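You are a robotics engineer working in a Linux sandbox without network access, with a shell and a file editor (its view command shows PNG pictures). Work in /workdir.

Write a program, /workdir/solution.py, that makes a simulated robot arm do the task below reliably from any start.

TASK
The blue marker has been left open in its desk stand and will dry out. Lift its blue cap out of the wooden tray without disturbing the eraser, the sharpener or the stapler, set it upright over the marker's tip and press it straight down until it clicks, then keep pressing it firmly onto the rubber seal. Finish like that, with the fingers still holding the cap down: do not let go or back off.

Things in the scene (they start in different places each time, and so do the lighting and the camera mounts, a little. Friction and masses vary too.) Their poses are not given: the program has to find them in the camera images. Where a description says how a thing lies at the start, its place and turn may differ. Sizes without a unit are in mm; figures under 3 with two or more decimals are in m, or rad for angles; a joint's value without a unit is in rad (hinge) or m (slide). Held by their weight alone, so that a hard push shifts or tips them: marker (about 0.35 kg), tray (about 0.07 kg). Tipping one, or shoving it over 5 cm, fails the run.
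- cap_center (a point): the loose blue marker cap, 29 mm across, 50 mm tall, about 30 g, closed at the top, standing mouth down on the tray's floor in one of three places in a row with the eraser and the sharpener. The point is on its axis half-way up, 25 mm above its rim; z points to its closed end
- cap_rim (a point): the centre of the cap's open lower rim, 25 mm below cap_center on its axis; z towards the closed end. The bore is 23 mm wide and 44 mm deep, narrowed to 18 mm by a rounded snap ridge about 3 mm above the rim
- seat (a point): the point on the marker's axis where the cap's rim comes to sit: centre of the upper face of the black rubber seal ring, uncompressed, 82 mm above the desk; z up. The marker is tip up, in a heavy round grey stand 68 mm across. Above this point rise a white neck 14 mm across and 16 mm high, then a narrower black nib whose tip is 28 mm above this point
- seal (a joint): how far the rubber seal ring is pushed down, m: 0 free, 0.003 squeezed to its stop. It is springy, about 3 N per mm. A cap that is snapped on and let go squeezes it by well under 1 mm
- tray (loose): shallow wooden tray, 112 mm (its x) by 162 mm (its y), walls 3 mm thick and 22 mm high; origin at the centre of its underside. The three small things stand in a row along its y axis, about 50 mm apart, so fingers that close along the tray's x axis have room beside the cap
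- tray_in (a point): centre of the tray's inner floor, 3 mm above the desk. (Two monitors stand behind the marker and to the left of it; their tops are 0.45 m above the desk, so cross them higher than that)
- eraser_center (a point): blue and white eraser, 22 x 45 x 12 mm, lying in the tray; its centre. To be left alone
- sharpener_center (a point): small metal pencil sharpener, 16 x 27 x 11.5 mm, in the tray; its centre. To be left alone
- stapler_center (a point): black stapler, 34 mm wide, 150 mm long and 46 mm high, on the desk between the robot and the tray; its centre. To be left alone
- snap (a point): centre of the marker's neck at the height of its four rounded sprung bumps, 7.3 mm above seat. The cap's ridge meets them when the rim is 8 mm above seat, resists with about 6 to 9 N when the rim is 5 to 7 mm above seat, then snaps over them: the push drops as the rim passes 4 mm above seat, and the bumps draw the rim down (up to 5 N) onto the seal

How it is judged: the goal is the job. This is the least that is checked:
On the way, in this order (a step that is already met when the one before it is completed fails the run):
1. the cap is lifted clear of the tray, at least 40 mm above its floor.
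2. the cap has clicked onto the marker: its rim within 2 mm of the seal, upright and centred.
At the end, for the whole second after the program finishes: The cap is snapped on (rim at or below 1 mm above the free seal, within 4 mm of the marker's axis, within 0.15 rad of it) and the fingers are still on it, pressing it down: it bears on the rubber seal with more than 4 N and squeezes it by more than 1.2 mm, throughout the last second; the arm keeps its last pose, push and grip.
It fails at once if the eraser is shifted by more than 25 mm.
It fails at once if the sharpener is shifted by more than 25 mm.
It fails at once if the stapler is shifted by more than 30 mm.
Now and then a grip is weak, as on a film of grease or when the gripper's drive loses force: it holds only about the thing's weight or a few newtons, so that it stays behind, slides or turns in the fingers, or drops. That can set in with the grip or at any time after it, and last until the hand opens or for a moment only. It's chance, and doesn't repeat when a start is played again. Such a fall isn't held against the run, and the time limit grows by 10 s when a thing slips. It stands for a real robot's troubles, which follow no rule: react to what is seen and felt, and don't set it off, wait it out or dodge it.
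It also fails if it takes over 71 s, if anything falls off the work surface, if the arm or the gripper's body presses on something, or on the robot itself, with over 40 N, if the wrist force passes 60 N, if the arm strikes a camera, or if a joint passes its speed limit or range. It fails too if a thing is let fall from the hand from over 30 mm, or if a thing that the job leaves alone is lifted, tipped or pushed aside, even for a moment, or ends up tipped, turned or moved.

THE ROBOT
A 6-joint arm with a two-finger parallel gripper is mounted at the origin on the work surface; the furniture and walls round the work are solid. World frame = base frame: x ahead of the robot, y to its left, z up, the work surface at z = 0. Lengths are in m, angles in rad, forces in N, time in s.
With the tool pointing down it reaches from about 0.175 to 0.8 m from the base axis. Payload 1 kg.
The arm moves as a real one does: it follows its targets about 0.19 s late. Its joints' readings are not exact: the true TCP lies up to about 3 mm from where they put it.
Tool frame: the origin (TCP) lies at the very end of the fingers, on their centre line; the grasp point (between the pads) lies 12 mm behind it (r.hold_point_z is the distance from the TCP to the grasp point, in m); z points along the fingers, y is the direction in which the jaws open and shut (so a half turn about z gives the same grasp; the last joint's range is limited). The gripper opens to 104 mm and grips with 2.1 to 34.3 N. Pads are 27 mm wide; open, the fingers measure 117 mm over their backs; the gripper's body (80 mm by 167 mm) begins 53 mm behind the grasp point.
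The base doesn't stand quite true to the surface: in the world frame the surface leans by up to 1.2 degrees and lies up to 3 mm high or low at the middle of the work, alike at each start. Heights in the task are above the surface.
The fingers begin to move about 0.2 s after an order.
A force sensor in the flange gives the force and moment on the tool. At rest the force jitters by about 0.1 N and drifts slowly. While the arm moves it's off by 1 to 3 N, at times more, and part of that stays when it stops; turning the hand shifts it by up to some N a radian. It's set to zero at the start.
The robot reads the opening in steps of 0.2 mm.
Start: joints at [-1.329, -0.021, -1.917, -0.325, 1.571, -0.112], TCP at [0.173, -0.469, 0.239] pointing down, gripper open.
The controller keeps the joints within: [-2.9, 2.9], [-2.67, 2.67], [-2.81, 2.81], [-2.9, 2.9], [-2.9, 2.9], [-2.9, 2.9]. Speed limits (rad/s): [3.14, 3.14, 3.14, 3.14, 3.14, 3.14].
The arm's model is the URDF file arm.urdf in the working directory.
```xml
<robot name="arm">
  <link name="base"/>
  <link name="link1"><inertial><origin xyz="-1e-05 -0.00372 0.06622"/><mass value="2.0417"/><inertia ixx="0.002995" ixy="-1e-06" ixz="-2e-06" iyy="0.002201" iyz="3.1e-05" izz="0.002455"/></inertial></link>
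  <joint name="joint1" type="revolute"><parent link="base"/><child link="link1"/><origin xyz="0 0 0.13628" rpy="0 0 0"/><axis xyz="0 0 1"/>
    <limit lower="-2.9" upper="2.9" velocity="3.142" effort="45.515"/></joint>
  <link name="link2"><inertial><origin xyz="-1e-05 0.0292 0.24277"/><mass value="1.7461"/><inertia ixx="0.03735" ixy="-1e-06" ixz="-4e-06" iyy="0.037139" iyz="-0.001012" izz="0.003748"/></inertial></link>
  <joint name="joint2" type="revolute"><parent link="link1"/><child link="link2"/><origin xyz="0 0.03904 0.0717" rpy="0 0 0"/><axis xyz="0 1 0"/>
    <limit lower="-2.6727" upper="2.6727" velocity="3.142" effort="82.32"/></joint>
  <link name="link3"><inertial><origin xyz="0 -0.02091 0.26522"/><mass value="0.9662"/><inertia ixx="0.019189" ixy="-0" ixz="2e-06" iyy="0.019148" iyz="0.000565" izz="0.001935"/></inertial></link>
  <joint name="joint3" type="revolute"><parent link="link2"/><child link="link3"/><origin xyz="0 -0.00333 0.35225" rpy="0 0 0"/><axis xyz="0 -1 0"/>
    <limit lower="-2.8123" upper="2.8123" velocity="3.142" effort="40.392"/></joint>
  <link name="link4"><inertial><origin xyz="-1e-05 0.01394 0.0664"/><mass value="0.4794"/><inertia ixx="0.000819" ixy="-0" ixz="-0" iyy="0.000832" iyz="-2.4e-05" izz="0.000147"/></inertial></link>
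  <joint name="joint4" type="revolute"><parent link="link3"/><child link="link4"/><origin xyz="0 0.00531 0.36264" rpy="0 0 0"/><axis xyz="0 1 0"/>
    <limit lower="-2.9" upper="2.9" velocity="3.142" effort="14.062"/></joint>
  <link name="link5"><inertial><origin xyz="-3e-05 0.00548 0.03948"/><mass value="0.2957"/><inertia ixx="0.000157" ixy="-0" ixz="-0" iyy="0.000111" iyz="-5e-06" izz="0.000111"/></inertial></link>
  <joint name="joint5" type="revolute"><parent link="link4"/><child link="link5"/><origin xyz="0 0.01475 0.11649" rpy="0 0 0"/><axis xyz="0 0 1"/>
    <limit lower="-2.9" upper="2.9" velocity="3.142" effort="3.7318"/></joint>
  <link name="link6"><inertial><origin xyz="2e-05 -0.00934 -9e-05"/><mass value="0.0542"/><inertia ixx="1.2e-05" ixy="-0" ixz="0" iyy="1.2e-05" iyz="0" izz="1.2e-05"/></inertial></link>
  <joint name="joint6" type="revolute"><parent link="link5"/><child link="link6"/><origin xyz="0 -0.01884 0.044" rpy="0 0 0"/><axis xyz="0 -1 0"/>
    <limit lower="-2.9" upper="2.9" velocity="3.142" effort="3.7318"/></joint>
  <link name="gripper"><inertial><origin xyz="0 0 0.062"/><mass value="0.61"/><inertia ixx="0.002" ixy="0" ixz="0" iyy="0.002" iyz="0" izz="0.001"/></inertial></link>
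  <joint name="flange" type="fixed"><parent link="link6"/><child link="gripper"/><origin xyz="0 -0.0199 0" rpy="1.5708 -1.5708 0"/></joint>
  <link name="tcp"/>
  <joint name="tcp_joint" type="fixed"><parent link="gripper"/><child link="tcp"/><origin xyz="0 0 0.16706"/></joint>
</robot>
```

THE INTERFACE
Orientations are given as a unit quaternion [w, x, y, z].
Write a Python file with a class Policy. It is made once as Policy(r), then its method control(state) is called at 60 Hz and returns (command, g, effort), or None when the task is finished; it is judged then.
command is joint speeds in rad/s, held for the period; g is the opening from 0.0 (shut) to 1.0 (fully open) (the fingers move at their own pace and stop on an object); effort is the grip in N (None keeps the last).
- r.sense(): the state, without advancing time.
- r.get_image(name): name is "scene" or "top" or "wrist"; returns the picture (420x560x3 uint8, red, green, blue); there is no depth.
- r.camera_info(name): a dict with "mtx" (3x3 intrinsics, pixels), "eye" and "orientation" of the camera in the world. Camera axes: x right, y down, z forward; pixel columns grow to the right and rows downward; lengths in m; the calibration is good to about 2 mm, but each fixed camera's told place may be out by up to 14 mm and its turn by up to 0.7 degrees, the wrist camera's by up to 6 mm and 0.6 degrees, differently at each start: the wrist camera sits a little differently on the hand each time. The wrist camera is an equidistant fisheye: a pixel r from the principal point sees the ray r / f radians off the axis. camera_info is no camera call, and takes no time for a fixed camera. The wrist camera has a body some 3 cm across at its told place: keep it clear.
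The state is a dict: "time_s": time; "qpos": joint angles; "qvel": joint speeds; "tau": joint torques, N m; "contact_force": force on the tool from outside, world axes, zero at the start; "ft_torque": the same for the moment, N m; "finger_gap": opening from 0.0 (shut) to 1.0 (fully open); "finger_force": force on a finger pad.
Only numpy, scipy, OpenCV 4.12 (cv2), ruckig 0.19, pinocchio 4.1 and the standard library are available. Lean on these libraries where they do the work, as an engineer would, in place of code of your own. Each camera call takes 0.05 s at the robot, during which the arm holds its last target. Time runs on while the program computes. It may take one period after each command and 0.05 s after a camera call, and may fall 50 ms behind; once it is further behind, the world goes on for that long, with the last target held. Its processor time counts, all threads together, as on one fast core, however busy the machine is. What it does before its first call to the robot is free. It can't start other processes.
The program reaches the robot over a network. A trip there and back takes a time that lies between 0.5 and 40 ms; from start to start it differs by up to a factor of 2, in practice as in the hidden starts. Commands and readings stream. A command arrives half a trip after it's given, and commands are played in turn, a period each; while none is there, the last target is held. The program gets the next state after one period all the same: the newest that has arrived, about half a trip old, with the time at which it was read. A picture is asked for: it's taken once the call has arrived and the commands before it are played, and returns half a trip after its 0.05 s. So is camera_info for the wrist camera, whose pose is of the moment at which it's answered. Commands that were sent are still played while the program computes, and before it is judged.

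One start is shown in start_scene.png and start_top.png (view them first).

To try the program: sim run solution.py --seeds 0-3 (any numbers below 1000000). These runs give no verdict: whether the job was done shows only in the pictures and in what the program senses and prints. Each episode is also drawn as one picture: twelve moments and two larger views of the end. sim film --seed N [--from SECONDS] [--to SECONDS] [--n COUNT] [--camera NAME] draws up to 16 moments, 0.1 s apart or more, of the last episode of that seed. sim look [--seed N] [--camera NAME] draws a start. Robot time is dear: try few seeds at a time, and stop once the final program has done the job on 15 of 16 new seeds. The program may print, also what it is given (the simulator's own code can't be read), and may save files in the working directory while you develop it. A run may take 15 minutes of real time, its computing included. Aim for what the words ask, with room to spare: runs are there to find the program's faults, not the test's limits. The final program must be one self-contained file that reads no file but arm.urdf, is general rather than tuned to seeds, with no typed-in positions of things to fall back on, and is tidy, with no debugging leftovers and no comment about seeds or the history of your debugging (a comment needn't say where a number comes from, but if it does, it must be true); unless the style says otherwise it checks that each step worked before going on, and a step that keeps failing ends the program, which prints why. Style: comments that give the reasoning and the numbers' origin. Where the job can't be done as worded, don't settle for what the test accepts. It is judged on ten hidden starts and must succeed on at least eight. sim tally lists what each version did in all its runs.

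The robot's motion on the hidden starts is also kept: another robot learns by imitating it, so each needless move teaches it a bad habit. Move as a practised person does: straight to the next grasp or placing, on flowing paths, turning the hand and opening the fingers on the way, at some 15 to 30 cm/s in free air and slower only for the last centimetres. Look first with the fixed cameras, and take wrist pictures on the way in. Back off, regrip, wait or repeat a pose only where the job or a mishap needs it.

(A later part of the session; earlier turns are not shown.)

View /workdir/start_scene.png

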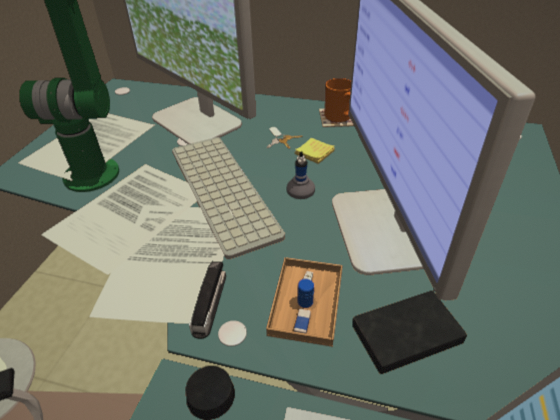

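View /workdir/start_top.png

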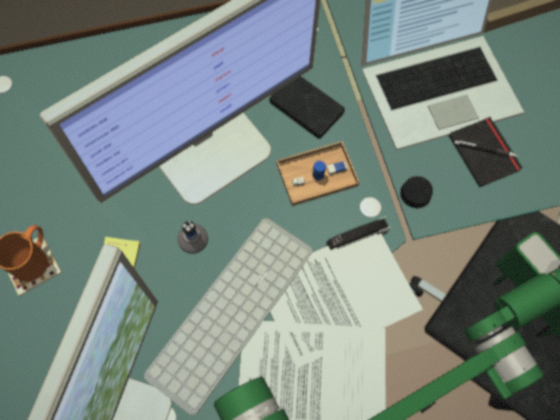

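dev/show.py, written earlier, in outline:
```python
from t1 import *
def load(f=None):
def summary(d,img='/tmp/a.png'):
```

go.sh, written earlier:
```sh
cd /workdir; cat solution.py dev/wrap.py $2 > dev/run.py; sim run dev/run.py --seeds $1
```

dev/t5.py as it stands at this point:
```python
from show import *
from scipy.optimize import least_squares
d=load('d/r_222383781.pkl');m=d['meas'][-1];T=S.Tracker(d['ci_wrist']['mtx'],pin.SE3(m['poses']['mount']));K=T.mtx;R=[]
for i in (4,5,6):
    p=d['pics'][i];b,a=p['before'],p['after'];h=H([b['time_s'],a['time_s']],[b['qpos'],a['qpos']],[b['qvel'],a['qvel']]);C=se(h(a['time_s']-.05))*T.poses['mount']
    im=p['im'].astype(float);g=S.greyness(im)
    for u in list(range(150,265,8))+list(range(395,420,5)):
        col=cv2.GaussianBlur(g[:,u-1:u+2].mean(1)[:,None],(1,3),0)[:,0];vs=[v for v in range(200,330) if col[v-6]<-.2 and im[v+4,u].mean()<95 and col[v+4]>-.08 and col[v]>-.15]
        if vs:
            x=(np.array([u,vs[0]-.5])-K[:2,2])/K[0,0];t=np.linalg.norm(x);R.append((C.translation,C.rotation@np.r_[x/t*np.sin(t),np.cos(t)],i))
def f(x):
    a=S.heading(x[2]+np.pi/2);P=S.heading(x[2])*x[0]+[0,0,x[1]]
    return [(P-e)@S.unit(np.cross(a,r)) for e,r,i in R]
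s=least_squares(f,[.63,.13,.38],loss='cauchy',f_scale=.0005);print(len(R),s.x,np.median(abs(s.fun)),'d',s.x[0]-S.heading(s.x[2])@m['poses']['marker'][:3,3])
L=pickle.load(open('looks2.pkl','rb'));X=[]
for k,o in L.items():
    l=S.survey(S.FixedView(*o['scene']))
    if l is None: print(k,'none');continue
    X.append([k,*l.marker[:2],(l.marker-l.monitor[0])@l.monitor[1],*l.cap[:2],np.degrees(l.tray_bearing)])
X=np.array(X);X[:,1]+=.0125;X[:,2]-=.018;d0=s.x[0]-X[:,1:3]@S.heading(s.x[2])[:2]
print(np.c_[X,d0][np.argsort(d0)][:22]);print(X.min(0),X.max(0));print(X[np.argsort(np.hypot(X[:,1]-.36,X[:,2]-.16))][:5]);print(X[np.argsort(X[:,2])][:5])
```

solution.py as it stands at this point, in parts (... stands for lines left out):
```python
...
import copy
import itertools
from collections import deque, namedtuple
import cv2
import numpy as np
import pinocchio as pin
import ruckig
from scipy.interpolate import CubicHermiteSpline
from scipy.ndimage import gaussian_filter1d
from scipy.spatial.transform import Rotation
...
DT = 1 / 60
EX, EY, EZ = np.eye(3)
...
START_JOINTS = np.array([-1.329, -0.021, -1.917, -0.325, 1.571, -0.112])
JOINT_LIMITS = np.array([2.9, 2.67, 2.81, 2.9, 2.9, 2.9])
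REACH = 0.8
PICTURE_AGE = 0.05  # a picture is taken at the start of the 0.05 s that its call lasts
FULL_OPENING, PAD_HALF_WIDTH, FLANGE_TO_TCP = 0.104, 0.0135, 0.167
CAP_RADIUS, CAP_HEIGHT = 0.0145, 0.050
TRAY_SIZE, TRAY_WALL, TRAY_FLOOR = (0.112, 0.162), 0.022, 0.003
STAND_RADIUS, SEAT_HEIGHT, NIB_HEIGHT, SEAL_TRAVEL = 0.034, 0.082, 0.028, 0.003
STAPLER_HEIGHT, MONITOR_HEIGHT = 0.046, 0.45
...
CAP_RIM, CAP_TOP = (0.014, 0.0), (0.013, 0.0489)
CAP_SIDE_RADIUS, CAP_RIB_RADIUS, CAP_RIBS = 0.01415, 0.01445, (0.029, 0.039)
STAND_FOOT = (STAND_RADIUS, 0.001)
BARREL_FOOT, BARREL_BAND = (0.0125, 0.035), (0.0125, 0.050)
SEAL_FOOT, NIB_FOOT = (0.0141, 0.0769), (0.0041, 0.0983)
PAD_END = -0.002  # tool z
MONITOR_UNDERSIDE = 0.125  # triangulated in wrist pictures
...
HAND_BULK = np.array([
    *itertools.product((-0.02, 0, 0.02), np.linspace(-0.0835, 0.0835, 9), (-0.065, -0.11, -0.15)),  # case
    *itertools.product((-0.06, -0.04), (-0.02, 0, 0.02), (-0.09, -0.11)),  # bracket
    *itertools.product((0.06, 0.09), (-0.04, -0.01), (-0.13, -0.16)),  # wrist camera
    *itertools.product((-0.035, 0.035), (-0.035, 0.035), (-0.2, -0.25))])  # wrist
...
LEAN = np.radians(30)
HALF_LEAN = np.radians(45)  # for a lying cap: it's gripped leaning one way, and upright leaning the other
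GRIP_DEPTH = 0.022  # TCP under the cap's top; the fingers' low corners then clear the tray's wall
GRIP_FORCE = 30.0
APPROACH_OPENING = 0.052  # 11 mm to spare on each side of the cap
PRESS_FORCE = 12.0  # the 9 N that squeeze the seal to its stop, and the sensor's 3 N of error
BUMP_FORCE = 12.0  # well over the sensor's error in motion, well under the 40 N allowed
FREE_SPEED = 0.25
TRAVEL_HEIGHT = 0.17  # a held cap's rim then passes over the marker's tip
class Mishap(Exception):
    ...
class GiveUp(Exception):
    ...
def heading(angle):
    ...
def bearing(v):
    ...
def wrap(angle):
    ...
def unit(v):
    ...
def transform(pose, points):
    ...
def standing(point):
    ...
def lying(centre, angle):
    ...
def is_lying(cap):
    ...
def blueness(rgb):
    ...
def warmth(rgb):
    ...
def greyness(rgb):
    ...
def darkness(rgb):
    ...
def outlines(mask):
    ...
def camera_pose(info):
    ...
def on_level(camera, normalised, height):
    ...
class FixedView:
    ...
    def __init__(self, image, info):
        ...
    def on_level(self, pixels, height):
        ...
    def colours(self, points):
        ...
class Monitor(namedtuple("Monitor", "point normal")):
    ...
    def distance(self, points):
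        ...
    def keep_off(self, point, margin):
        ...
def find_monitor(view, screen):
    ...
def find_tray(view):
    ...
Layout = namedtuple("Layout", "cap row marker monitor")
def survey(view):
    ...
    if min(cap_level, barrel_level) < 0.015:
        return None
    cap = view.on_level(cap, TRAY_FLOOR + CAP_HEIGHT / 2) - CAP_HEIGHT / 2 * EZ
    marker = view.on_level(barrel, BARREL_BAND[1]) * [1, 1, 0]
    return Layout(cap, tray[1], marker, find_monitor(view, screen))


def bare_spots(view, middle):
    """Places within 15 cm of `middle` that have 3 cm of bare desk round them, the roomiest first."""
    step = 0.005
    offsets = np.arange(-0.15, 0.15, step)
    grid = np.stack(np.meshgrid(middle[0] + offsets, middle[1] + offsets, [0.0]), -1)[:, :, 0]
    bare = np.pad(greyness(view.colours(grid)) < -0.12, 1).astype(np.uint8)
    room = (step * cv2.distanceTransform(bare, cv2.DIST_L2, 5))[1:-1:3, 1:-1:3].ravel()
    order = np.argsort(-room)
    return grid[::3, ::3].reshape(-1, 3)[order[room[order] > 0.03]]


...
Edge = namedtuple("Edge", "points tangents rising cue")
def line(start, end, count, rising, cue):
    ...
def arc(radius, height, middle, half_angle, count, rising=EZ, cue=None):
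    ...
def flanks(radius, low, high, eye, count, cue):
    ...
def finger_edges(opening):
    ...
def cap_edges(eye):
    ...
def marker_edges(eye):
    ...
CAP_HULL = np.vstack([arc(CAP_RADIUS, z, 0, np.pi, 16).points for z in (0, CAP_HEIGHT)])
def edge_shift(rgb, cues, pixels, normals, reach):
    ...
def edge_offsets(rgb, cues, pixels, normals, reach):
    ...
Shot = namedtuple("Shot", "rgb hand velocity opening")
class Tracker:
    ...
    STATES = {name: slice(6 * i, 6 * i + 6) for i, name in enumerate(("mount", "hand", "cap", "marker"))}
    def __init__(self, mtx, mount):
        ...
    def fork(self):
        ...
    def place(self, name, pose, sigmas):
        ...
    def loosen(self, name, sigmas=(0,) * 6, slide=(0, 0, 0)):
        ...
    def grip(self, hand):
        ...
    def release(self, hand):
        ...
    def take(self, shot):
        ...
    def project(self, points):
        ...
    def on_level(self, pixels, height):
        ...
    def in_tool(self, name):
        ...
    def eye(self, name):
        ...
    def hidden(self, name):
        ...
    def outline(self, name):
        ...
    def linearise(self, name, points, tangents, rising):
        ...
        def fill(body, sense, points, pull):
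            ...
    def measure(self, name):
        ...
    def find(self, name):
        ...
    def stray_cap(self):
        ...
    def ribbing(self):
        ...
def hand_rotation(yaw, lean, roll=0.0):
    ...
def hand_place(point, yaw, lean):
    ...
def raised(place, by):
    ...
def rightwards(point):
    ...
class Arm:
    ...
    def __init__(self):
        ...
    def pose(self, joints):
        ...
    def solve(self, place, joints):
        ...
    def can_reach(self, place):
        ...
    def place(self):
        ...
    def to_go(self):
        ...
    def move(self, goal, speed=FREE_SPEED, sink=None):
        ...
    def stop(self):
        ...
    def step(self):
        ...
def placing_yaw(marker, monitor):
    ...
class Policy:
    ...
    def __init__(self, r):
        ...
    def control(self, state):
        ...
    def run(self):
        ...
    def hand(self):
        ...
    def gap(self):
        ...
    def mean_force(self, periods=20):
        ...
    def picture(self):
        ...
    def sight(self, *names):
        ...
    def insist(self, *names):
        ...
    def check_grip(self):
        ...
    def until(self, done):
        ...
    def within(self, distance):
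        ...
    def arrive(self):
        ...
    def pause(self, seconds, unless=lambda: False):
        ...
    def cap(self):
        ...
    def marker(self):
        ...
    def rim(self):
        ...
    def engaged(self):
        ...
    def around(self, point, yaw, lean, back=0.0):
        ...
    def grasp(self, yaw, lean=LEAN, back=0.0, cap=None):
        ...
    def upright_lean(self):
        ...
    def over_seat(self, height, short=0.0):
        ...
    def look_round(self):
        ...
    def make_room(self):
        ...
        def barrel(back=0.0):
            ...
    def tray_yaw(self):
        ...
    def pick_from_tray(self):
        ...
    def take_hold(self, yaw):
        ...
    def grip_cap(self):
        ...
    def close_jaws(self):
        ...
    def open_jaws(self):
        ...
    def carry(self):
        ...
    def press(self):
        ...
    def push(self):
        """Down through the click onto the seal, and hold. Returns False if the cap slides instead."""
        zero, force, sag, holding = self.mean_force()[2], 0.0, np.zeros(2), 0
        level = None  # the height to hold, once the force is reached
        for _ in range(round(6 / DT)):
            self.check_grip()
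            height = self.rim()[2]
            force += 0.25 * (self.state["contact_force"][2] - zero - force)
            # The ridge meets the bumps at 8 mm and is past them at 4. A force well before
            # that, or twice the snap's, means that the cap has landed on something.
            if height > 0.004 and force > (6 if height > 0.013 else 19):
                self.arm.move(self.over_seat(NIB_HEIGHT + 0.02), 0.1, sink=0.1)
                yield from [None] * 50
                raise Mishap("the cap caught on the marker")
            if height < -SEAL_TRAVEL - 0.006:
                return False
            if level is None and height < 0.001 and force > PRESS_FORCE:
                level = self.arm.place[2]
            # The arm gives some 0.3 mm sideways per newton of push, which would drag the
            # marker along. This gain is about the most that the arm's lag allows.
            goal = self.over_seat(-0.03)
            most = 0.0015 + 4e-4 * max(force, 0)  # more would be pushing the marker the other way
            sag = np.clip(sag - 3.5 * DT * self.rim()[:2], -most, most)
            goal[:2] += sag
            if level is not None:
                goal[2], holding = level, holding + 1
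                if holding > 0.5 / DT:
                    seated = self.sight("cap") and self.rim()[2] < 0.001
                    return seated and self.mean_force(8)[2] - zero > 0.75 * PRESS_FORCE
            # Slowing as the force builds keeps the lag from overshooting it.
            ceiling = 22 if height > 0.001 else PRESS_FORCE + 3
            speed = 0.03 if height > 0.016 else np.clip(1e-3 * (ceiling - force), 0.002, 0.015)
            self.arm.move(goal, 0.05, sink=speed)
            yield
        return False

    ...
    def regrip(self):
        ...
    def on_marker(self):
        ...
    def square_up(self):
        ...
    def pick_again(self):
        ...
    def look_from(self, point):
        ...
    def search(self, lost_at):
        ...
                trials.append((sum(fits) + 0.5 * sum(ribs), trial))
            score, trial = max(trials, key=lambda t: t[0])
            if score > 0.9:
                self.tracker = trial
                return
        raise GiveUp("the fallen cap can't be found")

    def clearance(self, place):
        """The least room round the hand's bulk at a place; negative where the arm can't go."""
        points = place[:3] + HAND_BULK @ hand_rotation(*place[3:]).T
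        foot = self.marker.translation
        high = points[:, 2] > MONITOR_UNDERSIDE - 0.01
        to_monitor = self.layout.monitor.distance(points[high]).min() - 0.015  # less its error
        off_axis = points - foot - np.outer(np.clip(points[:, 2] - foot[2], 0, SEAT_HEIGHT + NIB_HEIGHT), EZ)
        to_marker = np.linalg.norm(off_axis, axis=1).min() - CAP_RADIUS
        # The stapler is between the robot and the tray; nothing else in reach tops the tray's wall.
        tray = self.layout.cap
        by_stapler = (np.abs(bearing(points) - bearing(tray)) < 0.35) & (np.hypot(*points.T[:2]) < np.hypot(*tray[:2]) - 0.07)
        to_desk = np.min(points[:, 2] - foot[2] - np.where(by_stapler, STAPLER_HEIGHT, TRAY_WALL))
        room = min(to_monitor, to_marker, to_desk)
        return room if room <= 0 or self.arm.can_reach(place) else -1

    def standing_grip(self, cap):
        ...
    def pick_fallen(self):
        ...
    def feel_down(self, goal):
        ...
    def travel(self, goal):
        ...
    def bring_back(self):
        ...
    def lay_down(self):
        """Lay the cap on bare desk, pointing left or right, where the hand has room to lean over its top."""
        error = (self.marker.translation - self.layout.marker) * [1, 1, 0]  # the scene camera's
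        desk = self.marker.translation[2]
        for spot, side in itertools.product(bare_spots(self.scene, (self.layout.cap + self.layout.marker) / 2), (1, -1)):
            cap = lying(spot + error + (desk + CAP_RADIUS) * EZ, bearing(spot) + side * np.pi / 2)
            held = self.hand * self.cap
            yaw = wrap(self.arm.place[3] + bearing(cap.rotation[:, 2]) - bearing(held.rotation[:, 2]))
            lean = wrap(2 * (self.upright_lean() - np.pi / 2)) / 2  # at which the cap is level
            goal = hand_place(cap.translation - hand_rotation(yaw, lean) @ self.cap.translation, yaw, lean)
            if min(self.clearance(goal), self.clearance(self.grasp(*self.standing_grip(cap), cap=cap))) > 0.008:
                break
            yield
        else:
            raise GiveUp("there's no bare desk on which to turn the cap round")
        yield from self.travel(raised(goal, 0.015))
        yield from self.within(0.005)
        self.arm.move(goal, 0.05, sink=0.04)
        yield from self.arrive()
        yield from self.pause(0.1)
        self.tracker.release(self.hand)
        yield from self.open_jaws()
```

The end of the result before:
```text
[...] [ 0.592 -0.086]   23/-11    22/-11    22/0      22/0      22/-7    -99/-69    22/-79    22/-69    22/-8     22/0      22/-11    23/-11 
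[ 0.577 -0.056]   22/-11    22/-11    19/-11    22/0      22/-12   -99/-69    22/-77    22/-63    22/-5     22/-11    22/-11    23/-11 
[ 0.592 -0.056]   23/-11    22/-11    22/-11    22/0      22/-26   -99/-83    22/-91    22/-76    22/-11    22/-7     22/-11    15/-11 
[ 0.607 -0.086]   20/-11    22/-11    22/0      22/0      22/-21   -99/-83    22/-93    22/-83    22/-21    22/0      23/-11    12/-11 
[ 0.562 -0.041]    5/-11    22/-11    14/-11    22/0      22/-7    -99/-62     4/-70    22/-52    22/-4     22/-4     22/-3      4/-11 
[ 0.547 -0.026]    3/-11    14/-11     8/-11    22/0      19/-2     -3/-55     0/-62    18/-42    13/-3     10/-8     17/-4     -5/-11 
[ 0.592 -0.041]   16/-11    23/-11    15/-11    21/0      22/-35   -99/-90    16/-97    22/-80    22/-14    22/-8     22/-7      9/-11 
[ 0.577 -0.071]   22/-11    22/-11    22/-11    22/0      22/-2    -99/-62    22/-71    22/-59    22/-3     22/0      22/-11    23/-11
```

```bash
cd /workdir; python -c "
import cv2,numpy as np
cv2.imwrite('/tmp/a.png',np.hstack([cv2.imread('/tmp/9912.png'),cv2.imread('/tmp/0796.png'),cv2.resize(cv2.imread('start_top.png'),(560,420))]))"
```

View /tmp/a.png

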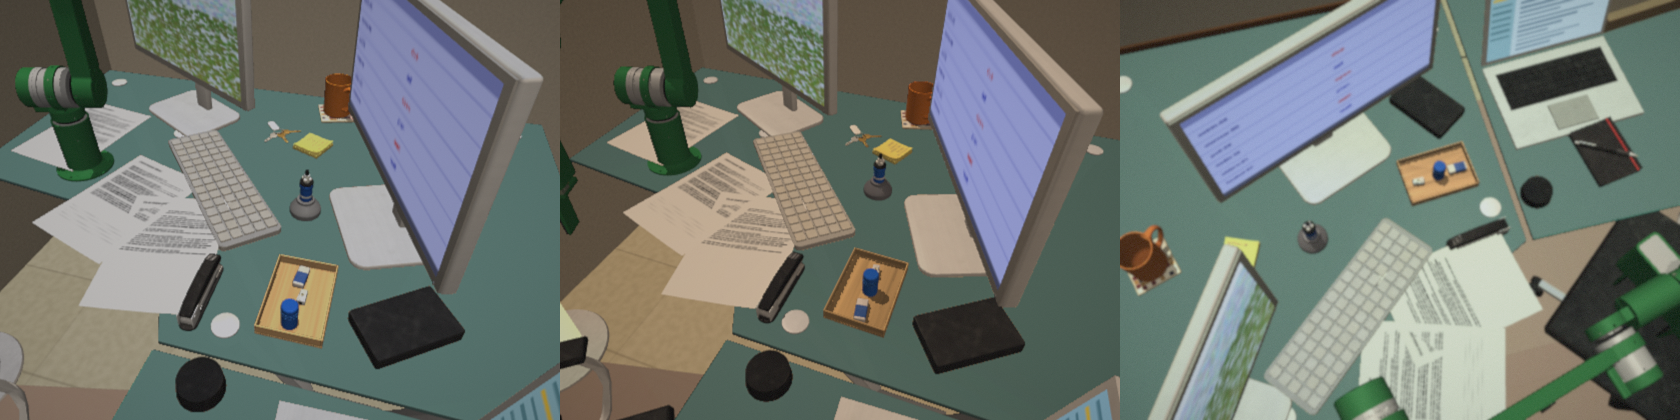

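```bash
cd /workdir; python - <<'E'
s=open('solution.py').read()
a=s.index("        # The stapler is between the robot and the tray;")
b=s.index("        room = min(to_monitor, to_marker, to_desk)")
s=s[:a]+'''        # Nothing else on this part of the desk tops the tray's wall.
        by_stapler = over_black(self.scene, points - self.scene_error())
        to_desk = np.min(points[:, 2] - foot[2] - np.where(by_stapler, STAPLER_HEIGHT, TRAY_WALL))
'''+s[b:]
s=s.replace('''    def clearance(self, place):
''','''    def scene_error(self):
        """From where the scene camera puts things on the desk to where the wrist camera does."""
        return (self.marker.translation - self.layout.marker) * [1, 1, 0]

    def clearance(self, place):
''')
s=s.replace('''def bare_spots(view, middle):''','''def over_black(view, points):
    """Whether something black, which may be the stapler, is within about 15 mm of under each point."""
    offsets = np.array([*itertools.product((-0.015, 0, 0.015), (-0.015, 0, 0.015), [STAPLER_HEIGHT])])
    colours = view.colours(points[:, None] * [1, 1, 0] + offsets)
    return np.any((colours.max(-1) < 55) & (greyness(colours) > -0.12), 1)  # shadows on the desk stay green


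def bare_spots(view, middle):''')
s=s.replace('''        error = (self.marker.translation - self.layout.marker) * [1, 1, 0]  # the scene camera's
        desk = self.marker.translation[2]
        for spot, side in itertools.product(bare_spots(self.scene, (self.layout.cap + self.layout.marker) / 2), (1, -1)):
            cap = lying(spot + error + (desk + CAP_RADIUS) * EZ, bearing(spot) + side * np.pi / 2)
''','''        spots = bare_spots(self.scene, (self.layout.cap + self.layout.marker) / 2) + self.scene_error()
        for spot, turn in itertools.product(spots, np.radians([90, -90, 120, -120, 60, -60])):
            cap = lying(spot + (self.marker.translation[2] + CAP_RADIUS) * EZ, bearing(spot) + turn)
''')
open('solution.py','w').write(s)
E
cd dev; python ld.py; cat > ob.py <<'E'
from show import *
L=pickle.load(open('looks2.pkl','rb'));print(type(L),type(L[0]) if isinstance(L,list) else list(L)[:3])
items=L if isinstance(L,list) else list(L.values())
print([type(x) for x in items[0]] if not isinstance(items[0],dict) else items[0].keys())
E
python ob.py
```

```text
dev/d/r_223379912.pkl [ 0.6001 -0.2988  0.003 ] [ 0.5632 -0.006   0.    ] Monitor(point=array([ 0.8091, -0.2637,  0.    ], dtype=float32), normal=array([-0.9347, -0.3555,  0.    ])) [ 0.4966 -0.1576  0.0133 -0.8341 -0.      0.    ] 77.44903516043384
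36 [[ 0.5966 -0.0924  0.    ]
 [ 0.5816 -0.0924  0.    ]
 [ 0.4916 -0.1974  0.    ]
 [ 0.6116 -0.0924  0.    ]
 [ 0.4916 -0.1824  0.    ]
 [ 0.5966 -0.1074  0.    ]
 [ 0.5816 -0.1074  0.    ]
 [ 0.4916 -0.2424  0.    ]
 [ 0.4916 -0.2124  0.    ]
 [ 0.4916 -0.2274  0.    ]]
[ 0.597 -0.092]   -3/-99    26/12     31/12     38/12     24/-10   -99/-71    -3/-81    -9/-70    11/-9     -3/-13    11/-9     -9/-10 
[ 0.582 -0.092]   -5/-99    35/12     32/12     39/12     38/-99   -99/-57   -10/-66     0/-56    -2/-11    -6/-11    12/-6    -12/-12 
[ 0.492 -0.197]   17/0      17/-11    33/-11    17/0      17/0     -99/-99    41/12     41/12     41/12     41/12     21/-99    17/-99 
[ 0.612 -0.092]    0/-99    17/12     34/12     24/12     10/-24   -99/-85     2/-95    -5/-84    10/-21     2/-11     5/-9      4/-9  
[ 0.492 -0.182]   17/0      33/-11    33/-11    17/0      17/0     -99/-99    41/12     41/12     41/12     41/12     21/-99    17/-99 
[ 0.597 -0.107]    8/-99    35/12     39/12     41/12     29/-1    -99/-64     9/-76     0/-66    18/-6     10/-11    22/-7     -1/-3  
[ 0.582 -0.107]    6/-99    41/12     40/12     41/12     41/-99   -99/-50     3/-62     8/-53     7/-8      5/-7     22/-11    -1/-1  
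[ 0.492 -0.242]   17/0      17/0      17/-11    17/0      17/0     -99/-99    41/12     41/12     26/12     21/12     17/-99    17/0   
[ 0.492 -0.212]   17/0      17/-11    17/-11    17/-11    17/0     -99/-99    41/12     41/12     41/12     26/12     21/-99    17/-99 
[ 0.492 -0.227]   17/0      17/0      17/-11    17/-11    17/0     -99/-99    41/12     41/12     26/12     21/12     17/-99    17/0   
[ 0.612 -0.107]   14/-99    30/12     41/12     30/12     15/-15   -99/-78    14/-89     4/-80    15/-20    16/-4     18/-4      9/-6  
[ 0.597 -0.077]   -6/-99    16/12     26/12     30/12     19/-19   -99/-78    -9/-87    -6/-74     8/-13   -10/-11     3/-7    -10/-7  
dev/d/r_223380796.pkl [ 0.6122 -0.2344  0.003 ] [0.5427 0.0616 0.    ] Monitor(point=array([ 0.816 , -0.2702,  0.    ], dtype=float32), normal=array([-0.9284, -0.3715,  0.    ])) [ 0.5691 -0.0698  0.0056 -1.2032  0.      0.    ] 90.63409614741867
45 [[ 0.5775 -0.0414  0.    ]
 [ 0.5925 -0.0714  0.    ]
 [ 0.5775 -0.0264  0.    ]
 [ 0.5625 -0.0264  0.    ]
 [ 0.5925 -0.0864  0.    ]
 [ 0.5775 -0.0564  0.    ]
 [ 0.5925 -0.0564  0.    ]
 [ 0.6075 -0.0864  0.    ]
 [ 0.5625 -0.0414  0.    ]
 [ 0.5475 -0.0264  0.    ]]
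[ 0.577 -0.041]   10/-99    32/12     11/12     23/12     40/-21   -99/-76    10/-83    23/-66    30/-8     32/-8     37/-7     12/-99 
[ 0.592 -0.071]   29/-99    23/12     35/12     34/12     36/-16   -99/-76    44/-85    23/-73    35/-9     34/6      37/-7     20/-99 
[ 0.577 -0.026]    0/-99    22/12      8/12     16/12     36/-30   -99/-83     0/-90    20/-69    17/-7     20/-11    24/-6      3/-8  
[ 0.562 -0.026]   -8/-99    19/12     12/12     23/12     30/-16    -8/-69   -10/-76    27/-56    11/-6     11/-11    28/-12   -10/-3  
[ 0.592 -0.086]   34/-99    23/12     42/12     40/12     41/-7    -99/-69    23/-79    46/-69    41/-8     40/12     42/-5     26/-99 
[ 0.577 -0.056]   23/-99    23/12     19/12     33/12     45/-12   -99/-69    24/-77    41/-63    43/-5     42/-11    45/-6     24/-99 
[ 0.592 -0.056]   23/-99    23/12     24/12     28/12     31/-26   -99/-83    30/-91    38/-76    29/-11    28/-7     30/-3     15/0   
[ 0.607 -0.086]   20/-99    23/12     28/12     26/12     27/-21   -99/-83    46/-93    46/-83    27/-21    26/12     28/-99    12/-99 
[ 0.562 -0.041]    5/-99    29/12     14/12     30/12     41/-7    -99/-62     4/-70    39/-52    26/-4     26/-4     39/-3      4/-99 
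[ 0.547 -0.026]    3/-99    14/12      8/12     23/12     19/-2     -3/-55     0/-62    18/-42    13/-11    10/-11    17/-4     -5/-99 
[ 0.592 -0.041]   16/-99    27/12     15/12     21/12     27/-35   -99/-90    16/-97    22/-80    23/-14    22/-8     24/-7      9/0   
[ 0.577 -0.071]   38/-99    23/12     31/12     45/12     46/-2    -99/-62    38/-71    46/-59    46/-3     46/0      46/-4     34/-99 
<class 'dict'> [10, 11, 12]
dict_keys(['scene'])
```

```bash
cd /workdir/dev; cat > ob.py <<'E'
from show import *
L=pickle.load(open('looks2.pkl','rb'))
I=[]
for k in list(L)[::11][:12]:
    x=L[k]['scene']; im,ci=(x if not isinstance(x,dict) else (x['im'],x['ci']))
    v=S.FixedView(im,ci)
    g=np.stack(np.meshgrid(np.arange(.3,.7,.008),np.arange(-.42,.15,.008),[0.]),-1).reshape(-1,3)
    b=S.over_black(v,g)
    p=S.transform(v.pose.inverse(),g[b]+[0,0,.04])@v.mtx.T;p=(p[:,:2]/p[:,2:]).astype(int)
    o=im.copy()
    for q in p: cv2.circle(o,tuple(q),0,(255,0,0),-1)
    I.append(o[130:,100:480])
cv2.imwrite('/tmp/a.png',np.vstack([np.hstack(I[i:i+4]) for i in (0,4,8)])[...,::-1])
E
python ob.py; cd ..; sh dev/go.sh 8 dev/i_8.py
```

View /tmp/a.png

```text
seed 8: ran (35.77 s, 0.06 s of it while the program computed)
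  peaks (forces smoothed over 0.04 s; joint_speed as a share of its limit): {'wrist_N': 23.52, 'joint_speed': 0.51}
  printed:
    inject open 1.28
    At 5.2 s the cap left the fingers
      rib 0.59 fit 1.00 [ 0.541 -0.082  0.016] [-0.7   0.71 -0.02]
      rib 0.80 fit 1.00 [ 0.542 -0.082  0.017] [-0.7   0.71 -0.03]
      rib -0.70 fit 0.97 [ 0.507 -0.047  0.015] [ 0.7  -0.71  0.  ]
      rib -0.85 fit 1.00 [ 0.508 -0.048  0.016] [ 0.71 -0.7  -0.01]
    log /workdir/dev/d/r_223579472.pkl rim [ 1.4  0.5 -3.1] F [ 1.9 -1.   6.8] min grip 0.0 misses 4
seed 8 drawn, picture: /workdir/pics/film_35_8.png
1 run
```

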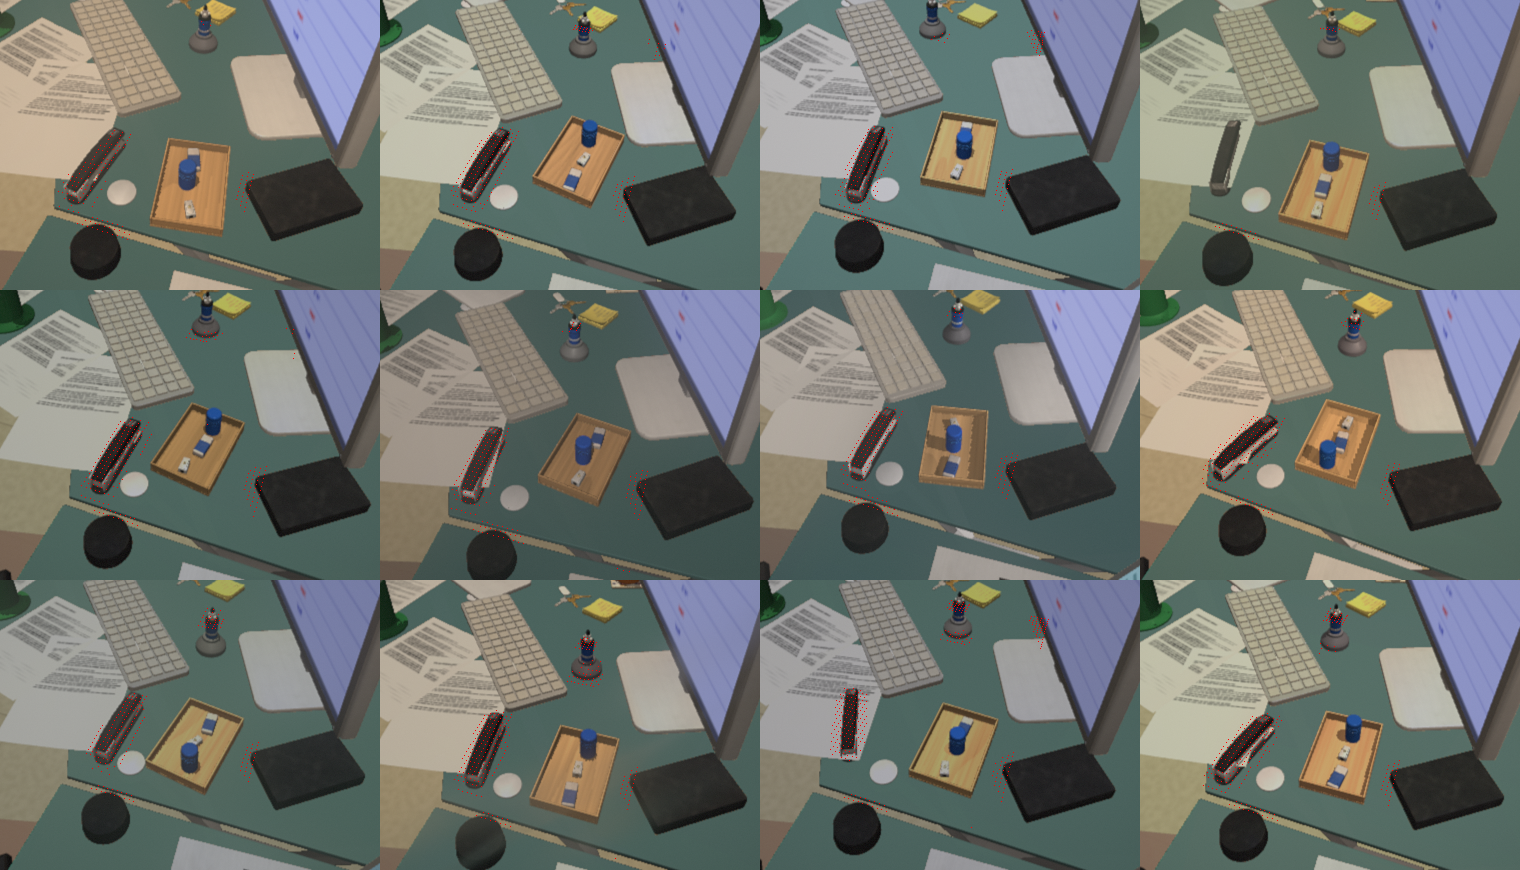

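```bash
cd /workdir/dev; sed -i 's/colours.max(-1) < 55) & (greyness(colours) > -0.12)/colours.max(-1) < 70) \& (greyness(colours) > -0.17)/' ../solution.py; python ob.py; cp /tmp/a.png /tmp/b.png; python show.py - 6 32.5 | tail -45; python ld.py | sed -n '12,16p;36,40p'
```

View /tmp/b.png

View /workdir/pics/film_35_8.png

```text
0 0.12 v0.00 fingers True 1.0 [  73.7  -21.6 -146.2] [-15.8  -0.1] [0.6 0.8 0.5 3.7 4.7] 6
1 1.89 v0.27 cap True 1.0 [ 601.8 -255.4   -4.6] [0.3 0.1] [ 1.7  1.8  2.  11.4  8.3] 10
2 2.32 v0.23 cap True 0.97 [ 599.2 -258.7   -0.4] [0.2 0.5] [ 0.7  1.   1.  10.2  5.8] 4
3 2.73 v0.12 cap True 0.99 [ 597.8 -261.6    2.4] [0.1 0.3] [0.2 0.6 0.6 9.2 4.5] 4
4 4.75 v0.25 cap True 1.0 [20.3  0.3 18.3] [-28.5   0. ] [ 0.3  0.1  0.5  3.  13. ] 4
4 4.75 v0.25 marker True 0.94 [519.8  37.5   6. ] [-0. -0.] [ 1.   2.5  2.7 11.6 11.2] 8
5 5.22 v0.16 cap False 0 [20.3  0.3 18.3] [-28.5   0. ] [ 0.3  0.1  0.5  3.  13. ] 5
5 5.22 v0.16 cap False 0 [20.3  0.3 18.3] [-28.5   0. ] [  4.5   0.1   7.2   3.  100.8] 7
5 5.22 v0.16 marker True 0.79 [520.1  35.4   6.2] [ 0.3 -0.9] [0.6 1.1 1.3 6.6 4.3] 8
8 8.24 v0.00 cap True 1.0 [541.3 -81.6  16.5] [-40.3  40.8] [ 0.5  0.6  1.  41.3 41.5] 8
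7 7.24 v0.00 cap True 1.0 [541.7 -81.9  17.1] [-40.3  40.7] [ 0.4  0.5  0.7 38.2 38.6] 6
8 8.24 v0.00 cap True 0.97 [507.2 -47.   15.2] [ 40.4 -40.6] [ 0.5  0.6  1.4 42.  42.2] 7
7 7.24 v0.00 cap True 1.0 [507.6 -47.6  16.5] [ 40.6 -40.4] [ 0.4  0.5  0.9 39.  38.7] 4
8 8.24 v0.00 cap False 0 [524.1 -69.9   6.2] [0. 0.] [12. 12. 12. 30. 30.] 6
7 7.24 v0.00 cap False 0 [524.1 -69.9   6.2] [0. 0.] [12. 12. 12. 30. 30.] 6
9 10.04 v0.14 cap True 1.0 [541.1 -82.1  16.4] [-40.4  40.6] [ 0.3  0.2  0.5 36.5 37.2] 6
10 13.6 v0.00 cap True 1.0 [546.5 -72.3  17.4] [-40.6  40.4] [ 0.3  0.3  0.9 38.7 38.6] 8
11 23.23 v0.14 cap True 1.0 [592.6 -84.9  17.3] [-10.6 -56.3] [ 0.3  0.4  1.4 22.3 49.3] 7
12 30.4 v0.21 cap True 0.98 [19.2 -0.  18.9] [-40.3   0. ] [ 0.4  0.2  0.6  3.  17. ] 6
12 30.4 v0.21 marker True 0.95 [519.8  34.4   5. ] [ 0.4 -0.6] [0.4 0.7 0.8 5.8 3.1] 4
13 30.82 v0.15 cap True 1.0 [19.   0.  19.1] [-40.1   0. ] [ 0.3  0.1  0.5  3.  14.1] 4
13 30.82 v0.15 marker True 0.95 [519.7  34.6   5.1] [ 0.5 -0.7] [0.4 0.6 0.7 5.1 2.8] 8
14 31.4 v0.06 cap True 1.0 [19.   0.  19.1] [-40.   0.] [ 0.3  0.1  0.4  3.  12.3] 4
14 31.4 v0.06 marker True 0.96 [519.8  34.1   4.8] [ 0.4 -0.7] [0.3 0.4 0.6 4.4 2.5] 8
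15 34.41 v0.00 cap True 0.93 [19.2 -0.  19.1] [-40.   0.] [ 0.3  0.1  0.4  2.9 11.4] 6
32.58 [520.2  33.2 118.4] [0.5 0.  3.6] rim 8.2 [-1.3  1.1 -2.1] gap 27.6 ff 30.0
32.68 [519.9  33.2 116.9] [1.4 0.1 4.4] rim 7.5 [-2.3  0.   0.9] gap 27.6 ff 30.0
32.78 [519.4  33.2 115.4] [2.6 0.3 5.4] rim 7.0 [-2.5 -0.9  3.5] gap 27.6 ff 30.0
32.88 [518.7  33.1 114. ] [3.6 0.4 6.1] rim 6.2 [-2.4 -1.   4.3] gap 27.6 ff 30.0
32.98 [518.   33.  112.5] [4.  0.5 6.2] rim 4.8 [-1.3 -0.4  2.7] gap 27.6 ff 30.0
33.08 [517.6  33.  111. ] [ 1.6 -0.8  3.3] rim 0.5 [-0.4 -0.8 -5.2] gap 27.6 ff 30.0
33.18 [518.7  33.4 109.8] [-0.4 -1.5  2.8] rim -1.3 [-1.   0.5 -0.2] gap 27.6 ff 30.0
33.28 [519.4  33.9 108.7] [-0.2 -1.6  3.3] rim -1.9 [-2.3 -0.4  1.3] gap 27.6 ff 30.0
33.38 [519.6  34.2 107.7] [ 0.3 -1.9  3.5] rim -2.6 [-2.5  0.3  3.3] gap 27.6 ff 30.0
33.48 [519.6  34.5 106.9] [ 1.2 -2.   3.8] rim -3.1 [-3.1 -0.4  5.8] gap 27.6 ff 30.0
33.58 [519.2  34.6 106.3] [ 2.5 -1.8  4.3] rim -3.2 [-2.7 -1.   7. ] gap 27.6 ff 30.0
33.68 [518.6  34.7 105.9] [ 3.7 -1.7  4.8] rim -3.2 [-3.4 -1.   7.7] gap 27.6 ff 30.0
33.78 [517.8  34.8 105.5] [ 4.8 -1.7  5.1] rim -3.2 [-3.5 -1.   8.1] gap 27.6 ff 30.0
33.88 [516.9  34.8 105.3] [ 5.8 -1.5  5.3] rim -3.2 [-3.2 -2.   9.7] gap 27.6 ff 30.0
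33.98 [515.9  34.7 105.3] [ 6.8 -1.4  5.3] rim -3.2 [-2.3 -2.3 10.3] gap 27.6 ff 30.0
34.08 [515.   34.6 105.3] [ 7.5 -1.2  5.4] rim -3.1 [-0.2 -2.   8.1] gap 27.6 ff 30.0
34.18 [514.3  34.5 105.3] [ 8.  -1.1  5.5] rim -3.0 [ 1.7 -1.6  6.7] gap 27.6 ff 30.0
34.28 [514.7  34.4 105.3] [ 7.  -0.8  5.5] rim -3.0 [ 1.7 -1.   6.6] gap 27.6 ff 30.0
[ 0.597 -0.092]   -3/-99    17/12     21/12     26/12     24/-10   -99/-71    -3/-81    -9/-70    11/-9     -3/-13    11/-9     -9/-10 
[ 0.582 -0.092]   -5/-99    21/12     21/12     21/12     21/-99   -99/-57   -10/-66     0/-56    -2/-11    -6/-11    12/-6    -12/-12 
[ 0.492 -0.197]   17/0      17/-11    33/-11    17/0      17/0     -99/-99    41/12     41/2      41/-11    41/12     21/-99    17/-99 
[ 0.612 -0.092]    0/-99    17/12     21/12     24/12     10/-24   -99/-85     2/-95    -5/-84    10/-21     2/-11     5/-9      4/-9  
[ 0.492 -0.182]   17/0      33/-11    33/-11    17/0      17/0     -99/-99    41/12     41/2      41/-11    41/12     21/-99    17/-99 
[ 0.592 -0.071]   22/-99    22/12     35/-11    34/2      36/-16   -99/-76    22/-85    23/-73    35/-11    34/-11    37/-7     20/0   
[ 0.577 -0.026]    0/-99    22/12      8/12     16/12     22/-30   -99/-83     0/-90    20/-69    17/-7     20/-11    23/-6      3/-8  
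[ 0.562 -0.026]   -8/-99    19/12     12/12     22/12     22/-16    -8/-69   -10/-76    22/-56    11/-11    11/-11    22/-12   -10/-3  
[ 0.592 -0.086]   22/-99    22/0      42/-11    40/-11    41/-7    -99/-69    22/-79    23/-69    41/-11    40/-11    42/-11    23/0   
[ 0.577 -0.056]   22/-99    22/12     19/12     22/2      22/-12   -99/-69    22/-77    23/-63    23/-11    23/-11    23/-6     22/0
```

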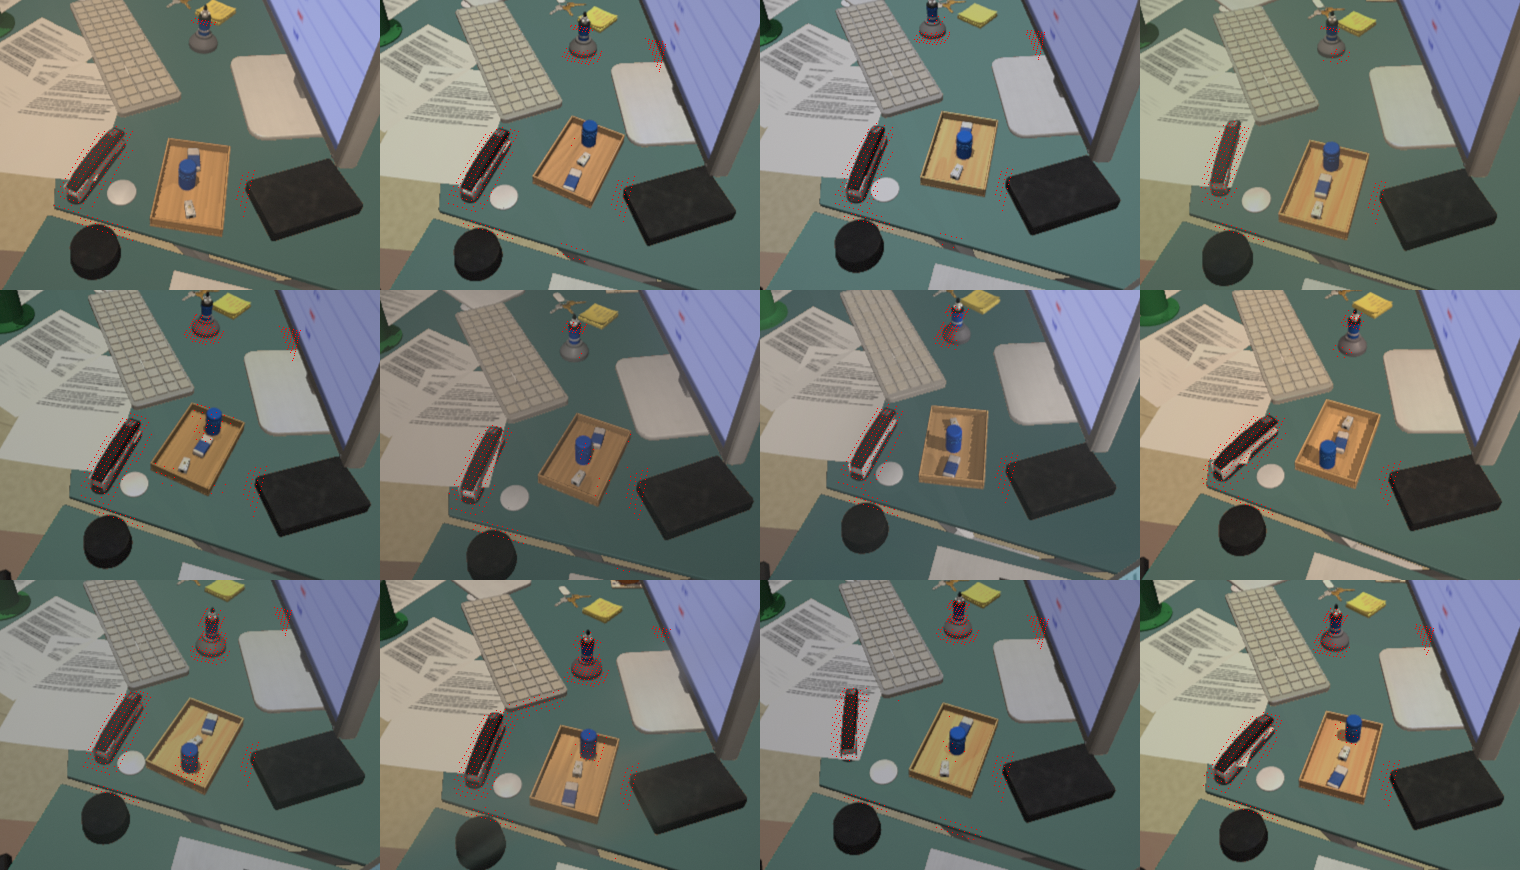

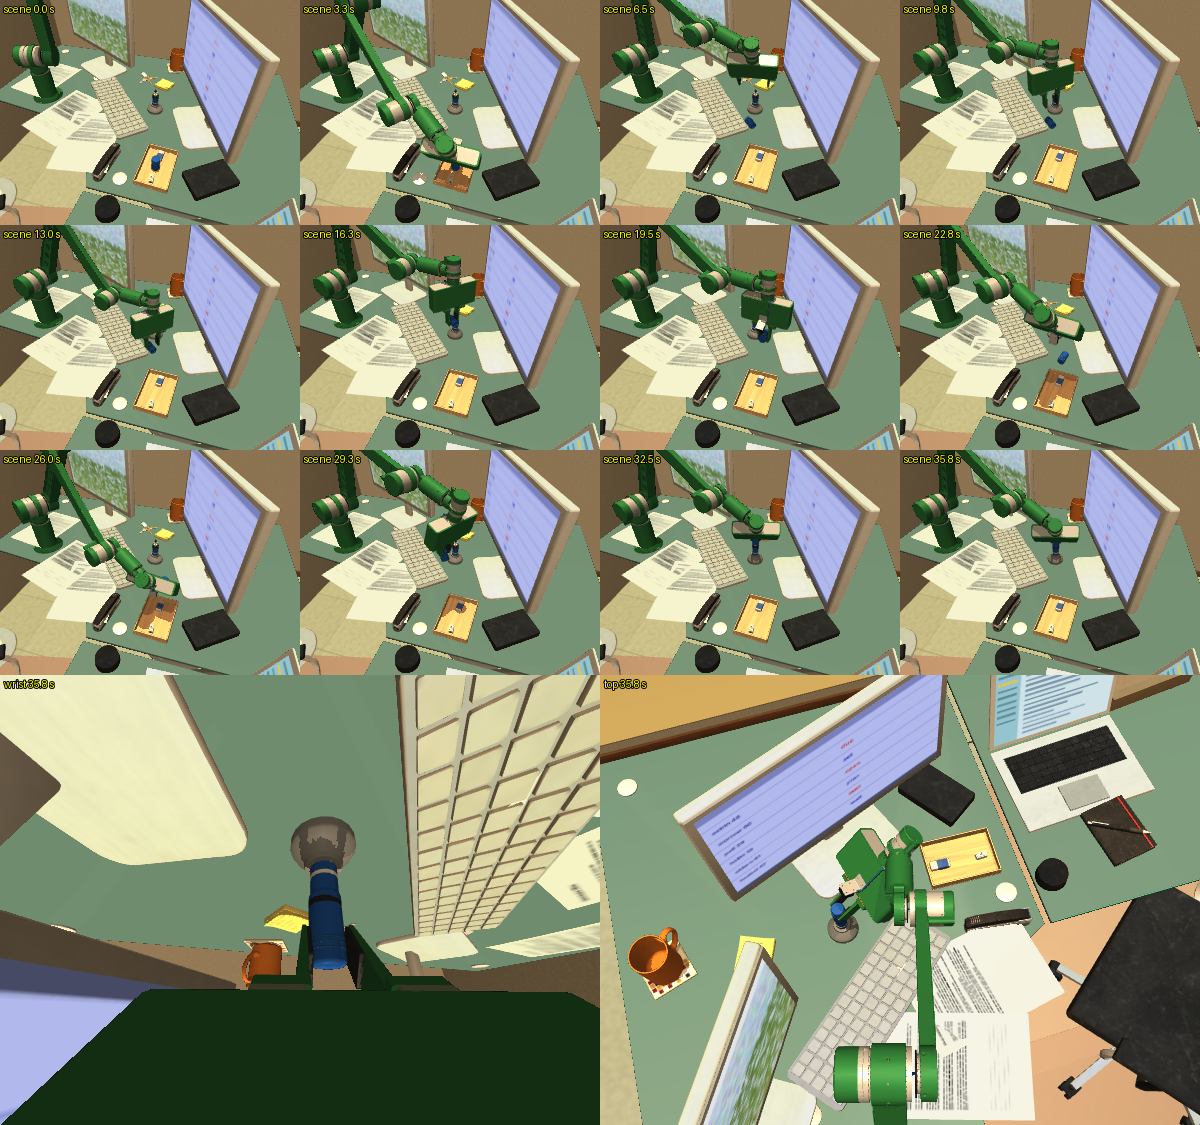

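```bash
cd /workdir; python - <<'E'
s=open('solution.py').read()
s=s.replace('''            if level is not None:
                goal[2], holding''','''            if level is not None:
                level -= 8e-4 * DT * max(PRESS_FORCE - force, 0)  # taking up the sag eases the push
                goal[2], holding''')
s=s.replace('pointing left or right, where','pointing about left or right, where')
open('solution.py','w').write(s)
E
sh dev/go.sh 201,203 dev/i_drop.py | grep -v '  rib'
```

```text
seed 201: ran (12.31 s)
  peaks (forces smoothed over 0.04 s; joint_speed as a share of its limit): {'wrist_N': 14.21, 'joint_speed': 0.21}
  printed:
    inject open 0.54
    At 3.8 s the cap left the fingers
    log /workdir/dev/d/r_223642696.pkl rim [ 1.8  0.1 -1.8] F [ 2.7  0.9 11.4] min grip 0.6 misses 0
seed 203: ran (35.38 s, 0.06 s of it while the program computed)
  peaks (forces smoothed over 0.04 s; joint_speed as a share of its limit): {'wrist_N': 13.99, 'joint_speed': 0.51}
  printed:
    inject open 1.54
    At 5.5 s the cap left the fingers
    log /workdir/dev/d/r_223664442.pkl rim [ 1.8  0.4 -2.5] F [-2.   1.9 11.7] min grip 0.0 misses 7
seed 201 drawn, picture: /workdir/pics/film_37_201.png
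seed 203 drawn, picture: /workdir/pics/film_37_203.png
2 run
```

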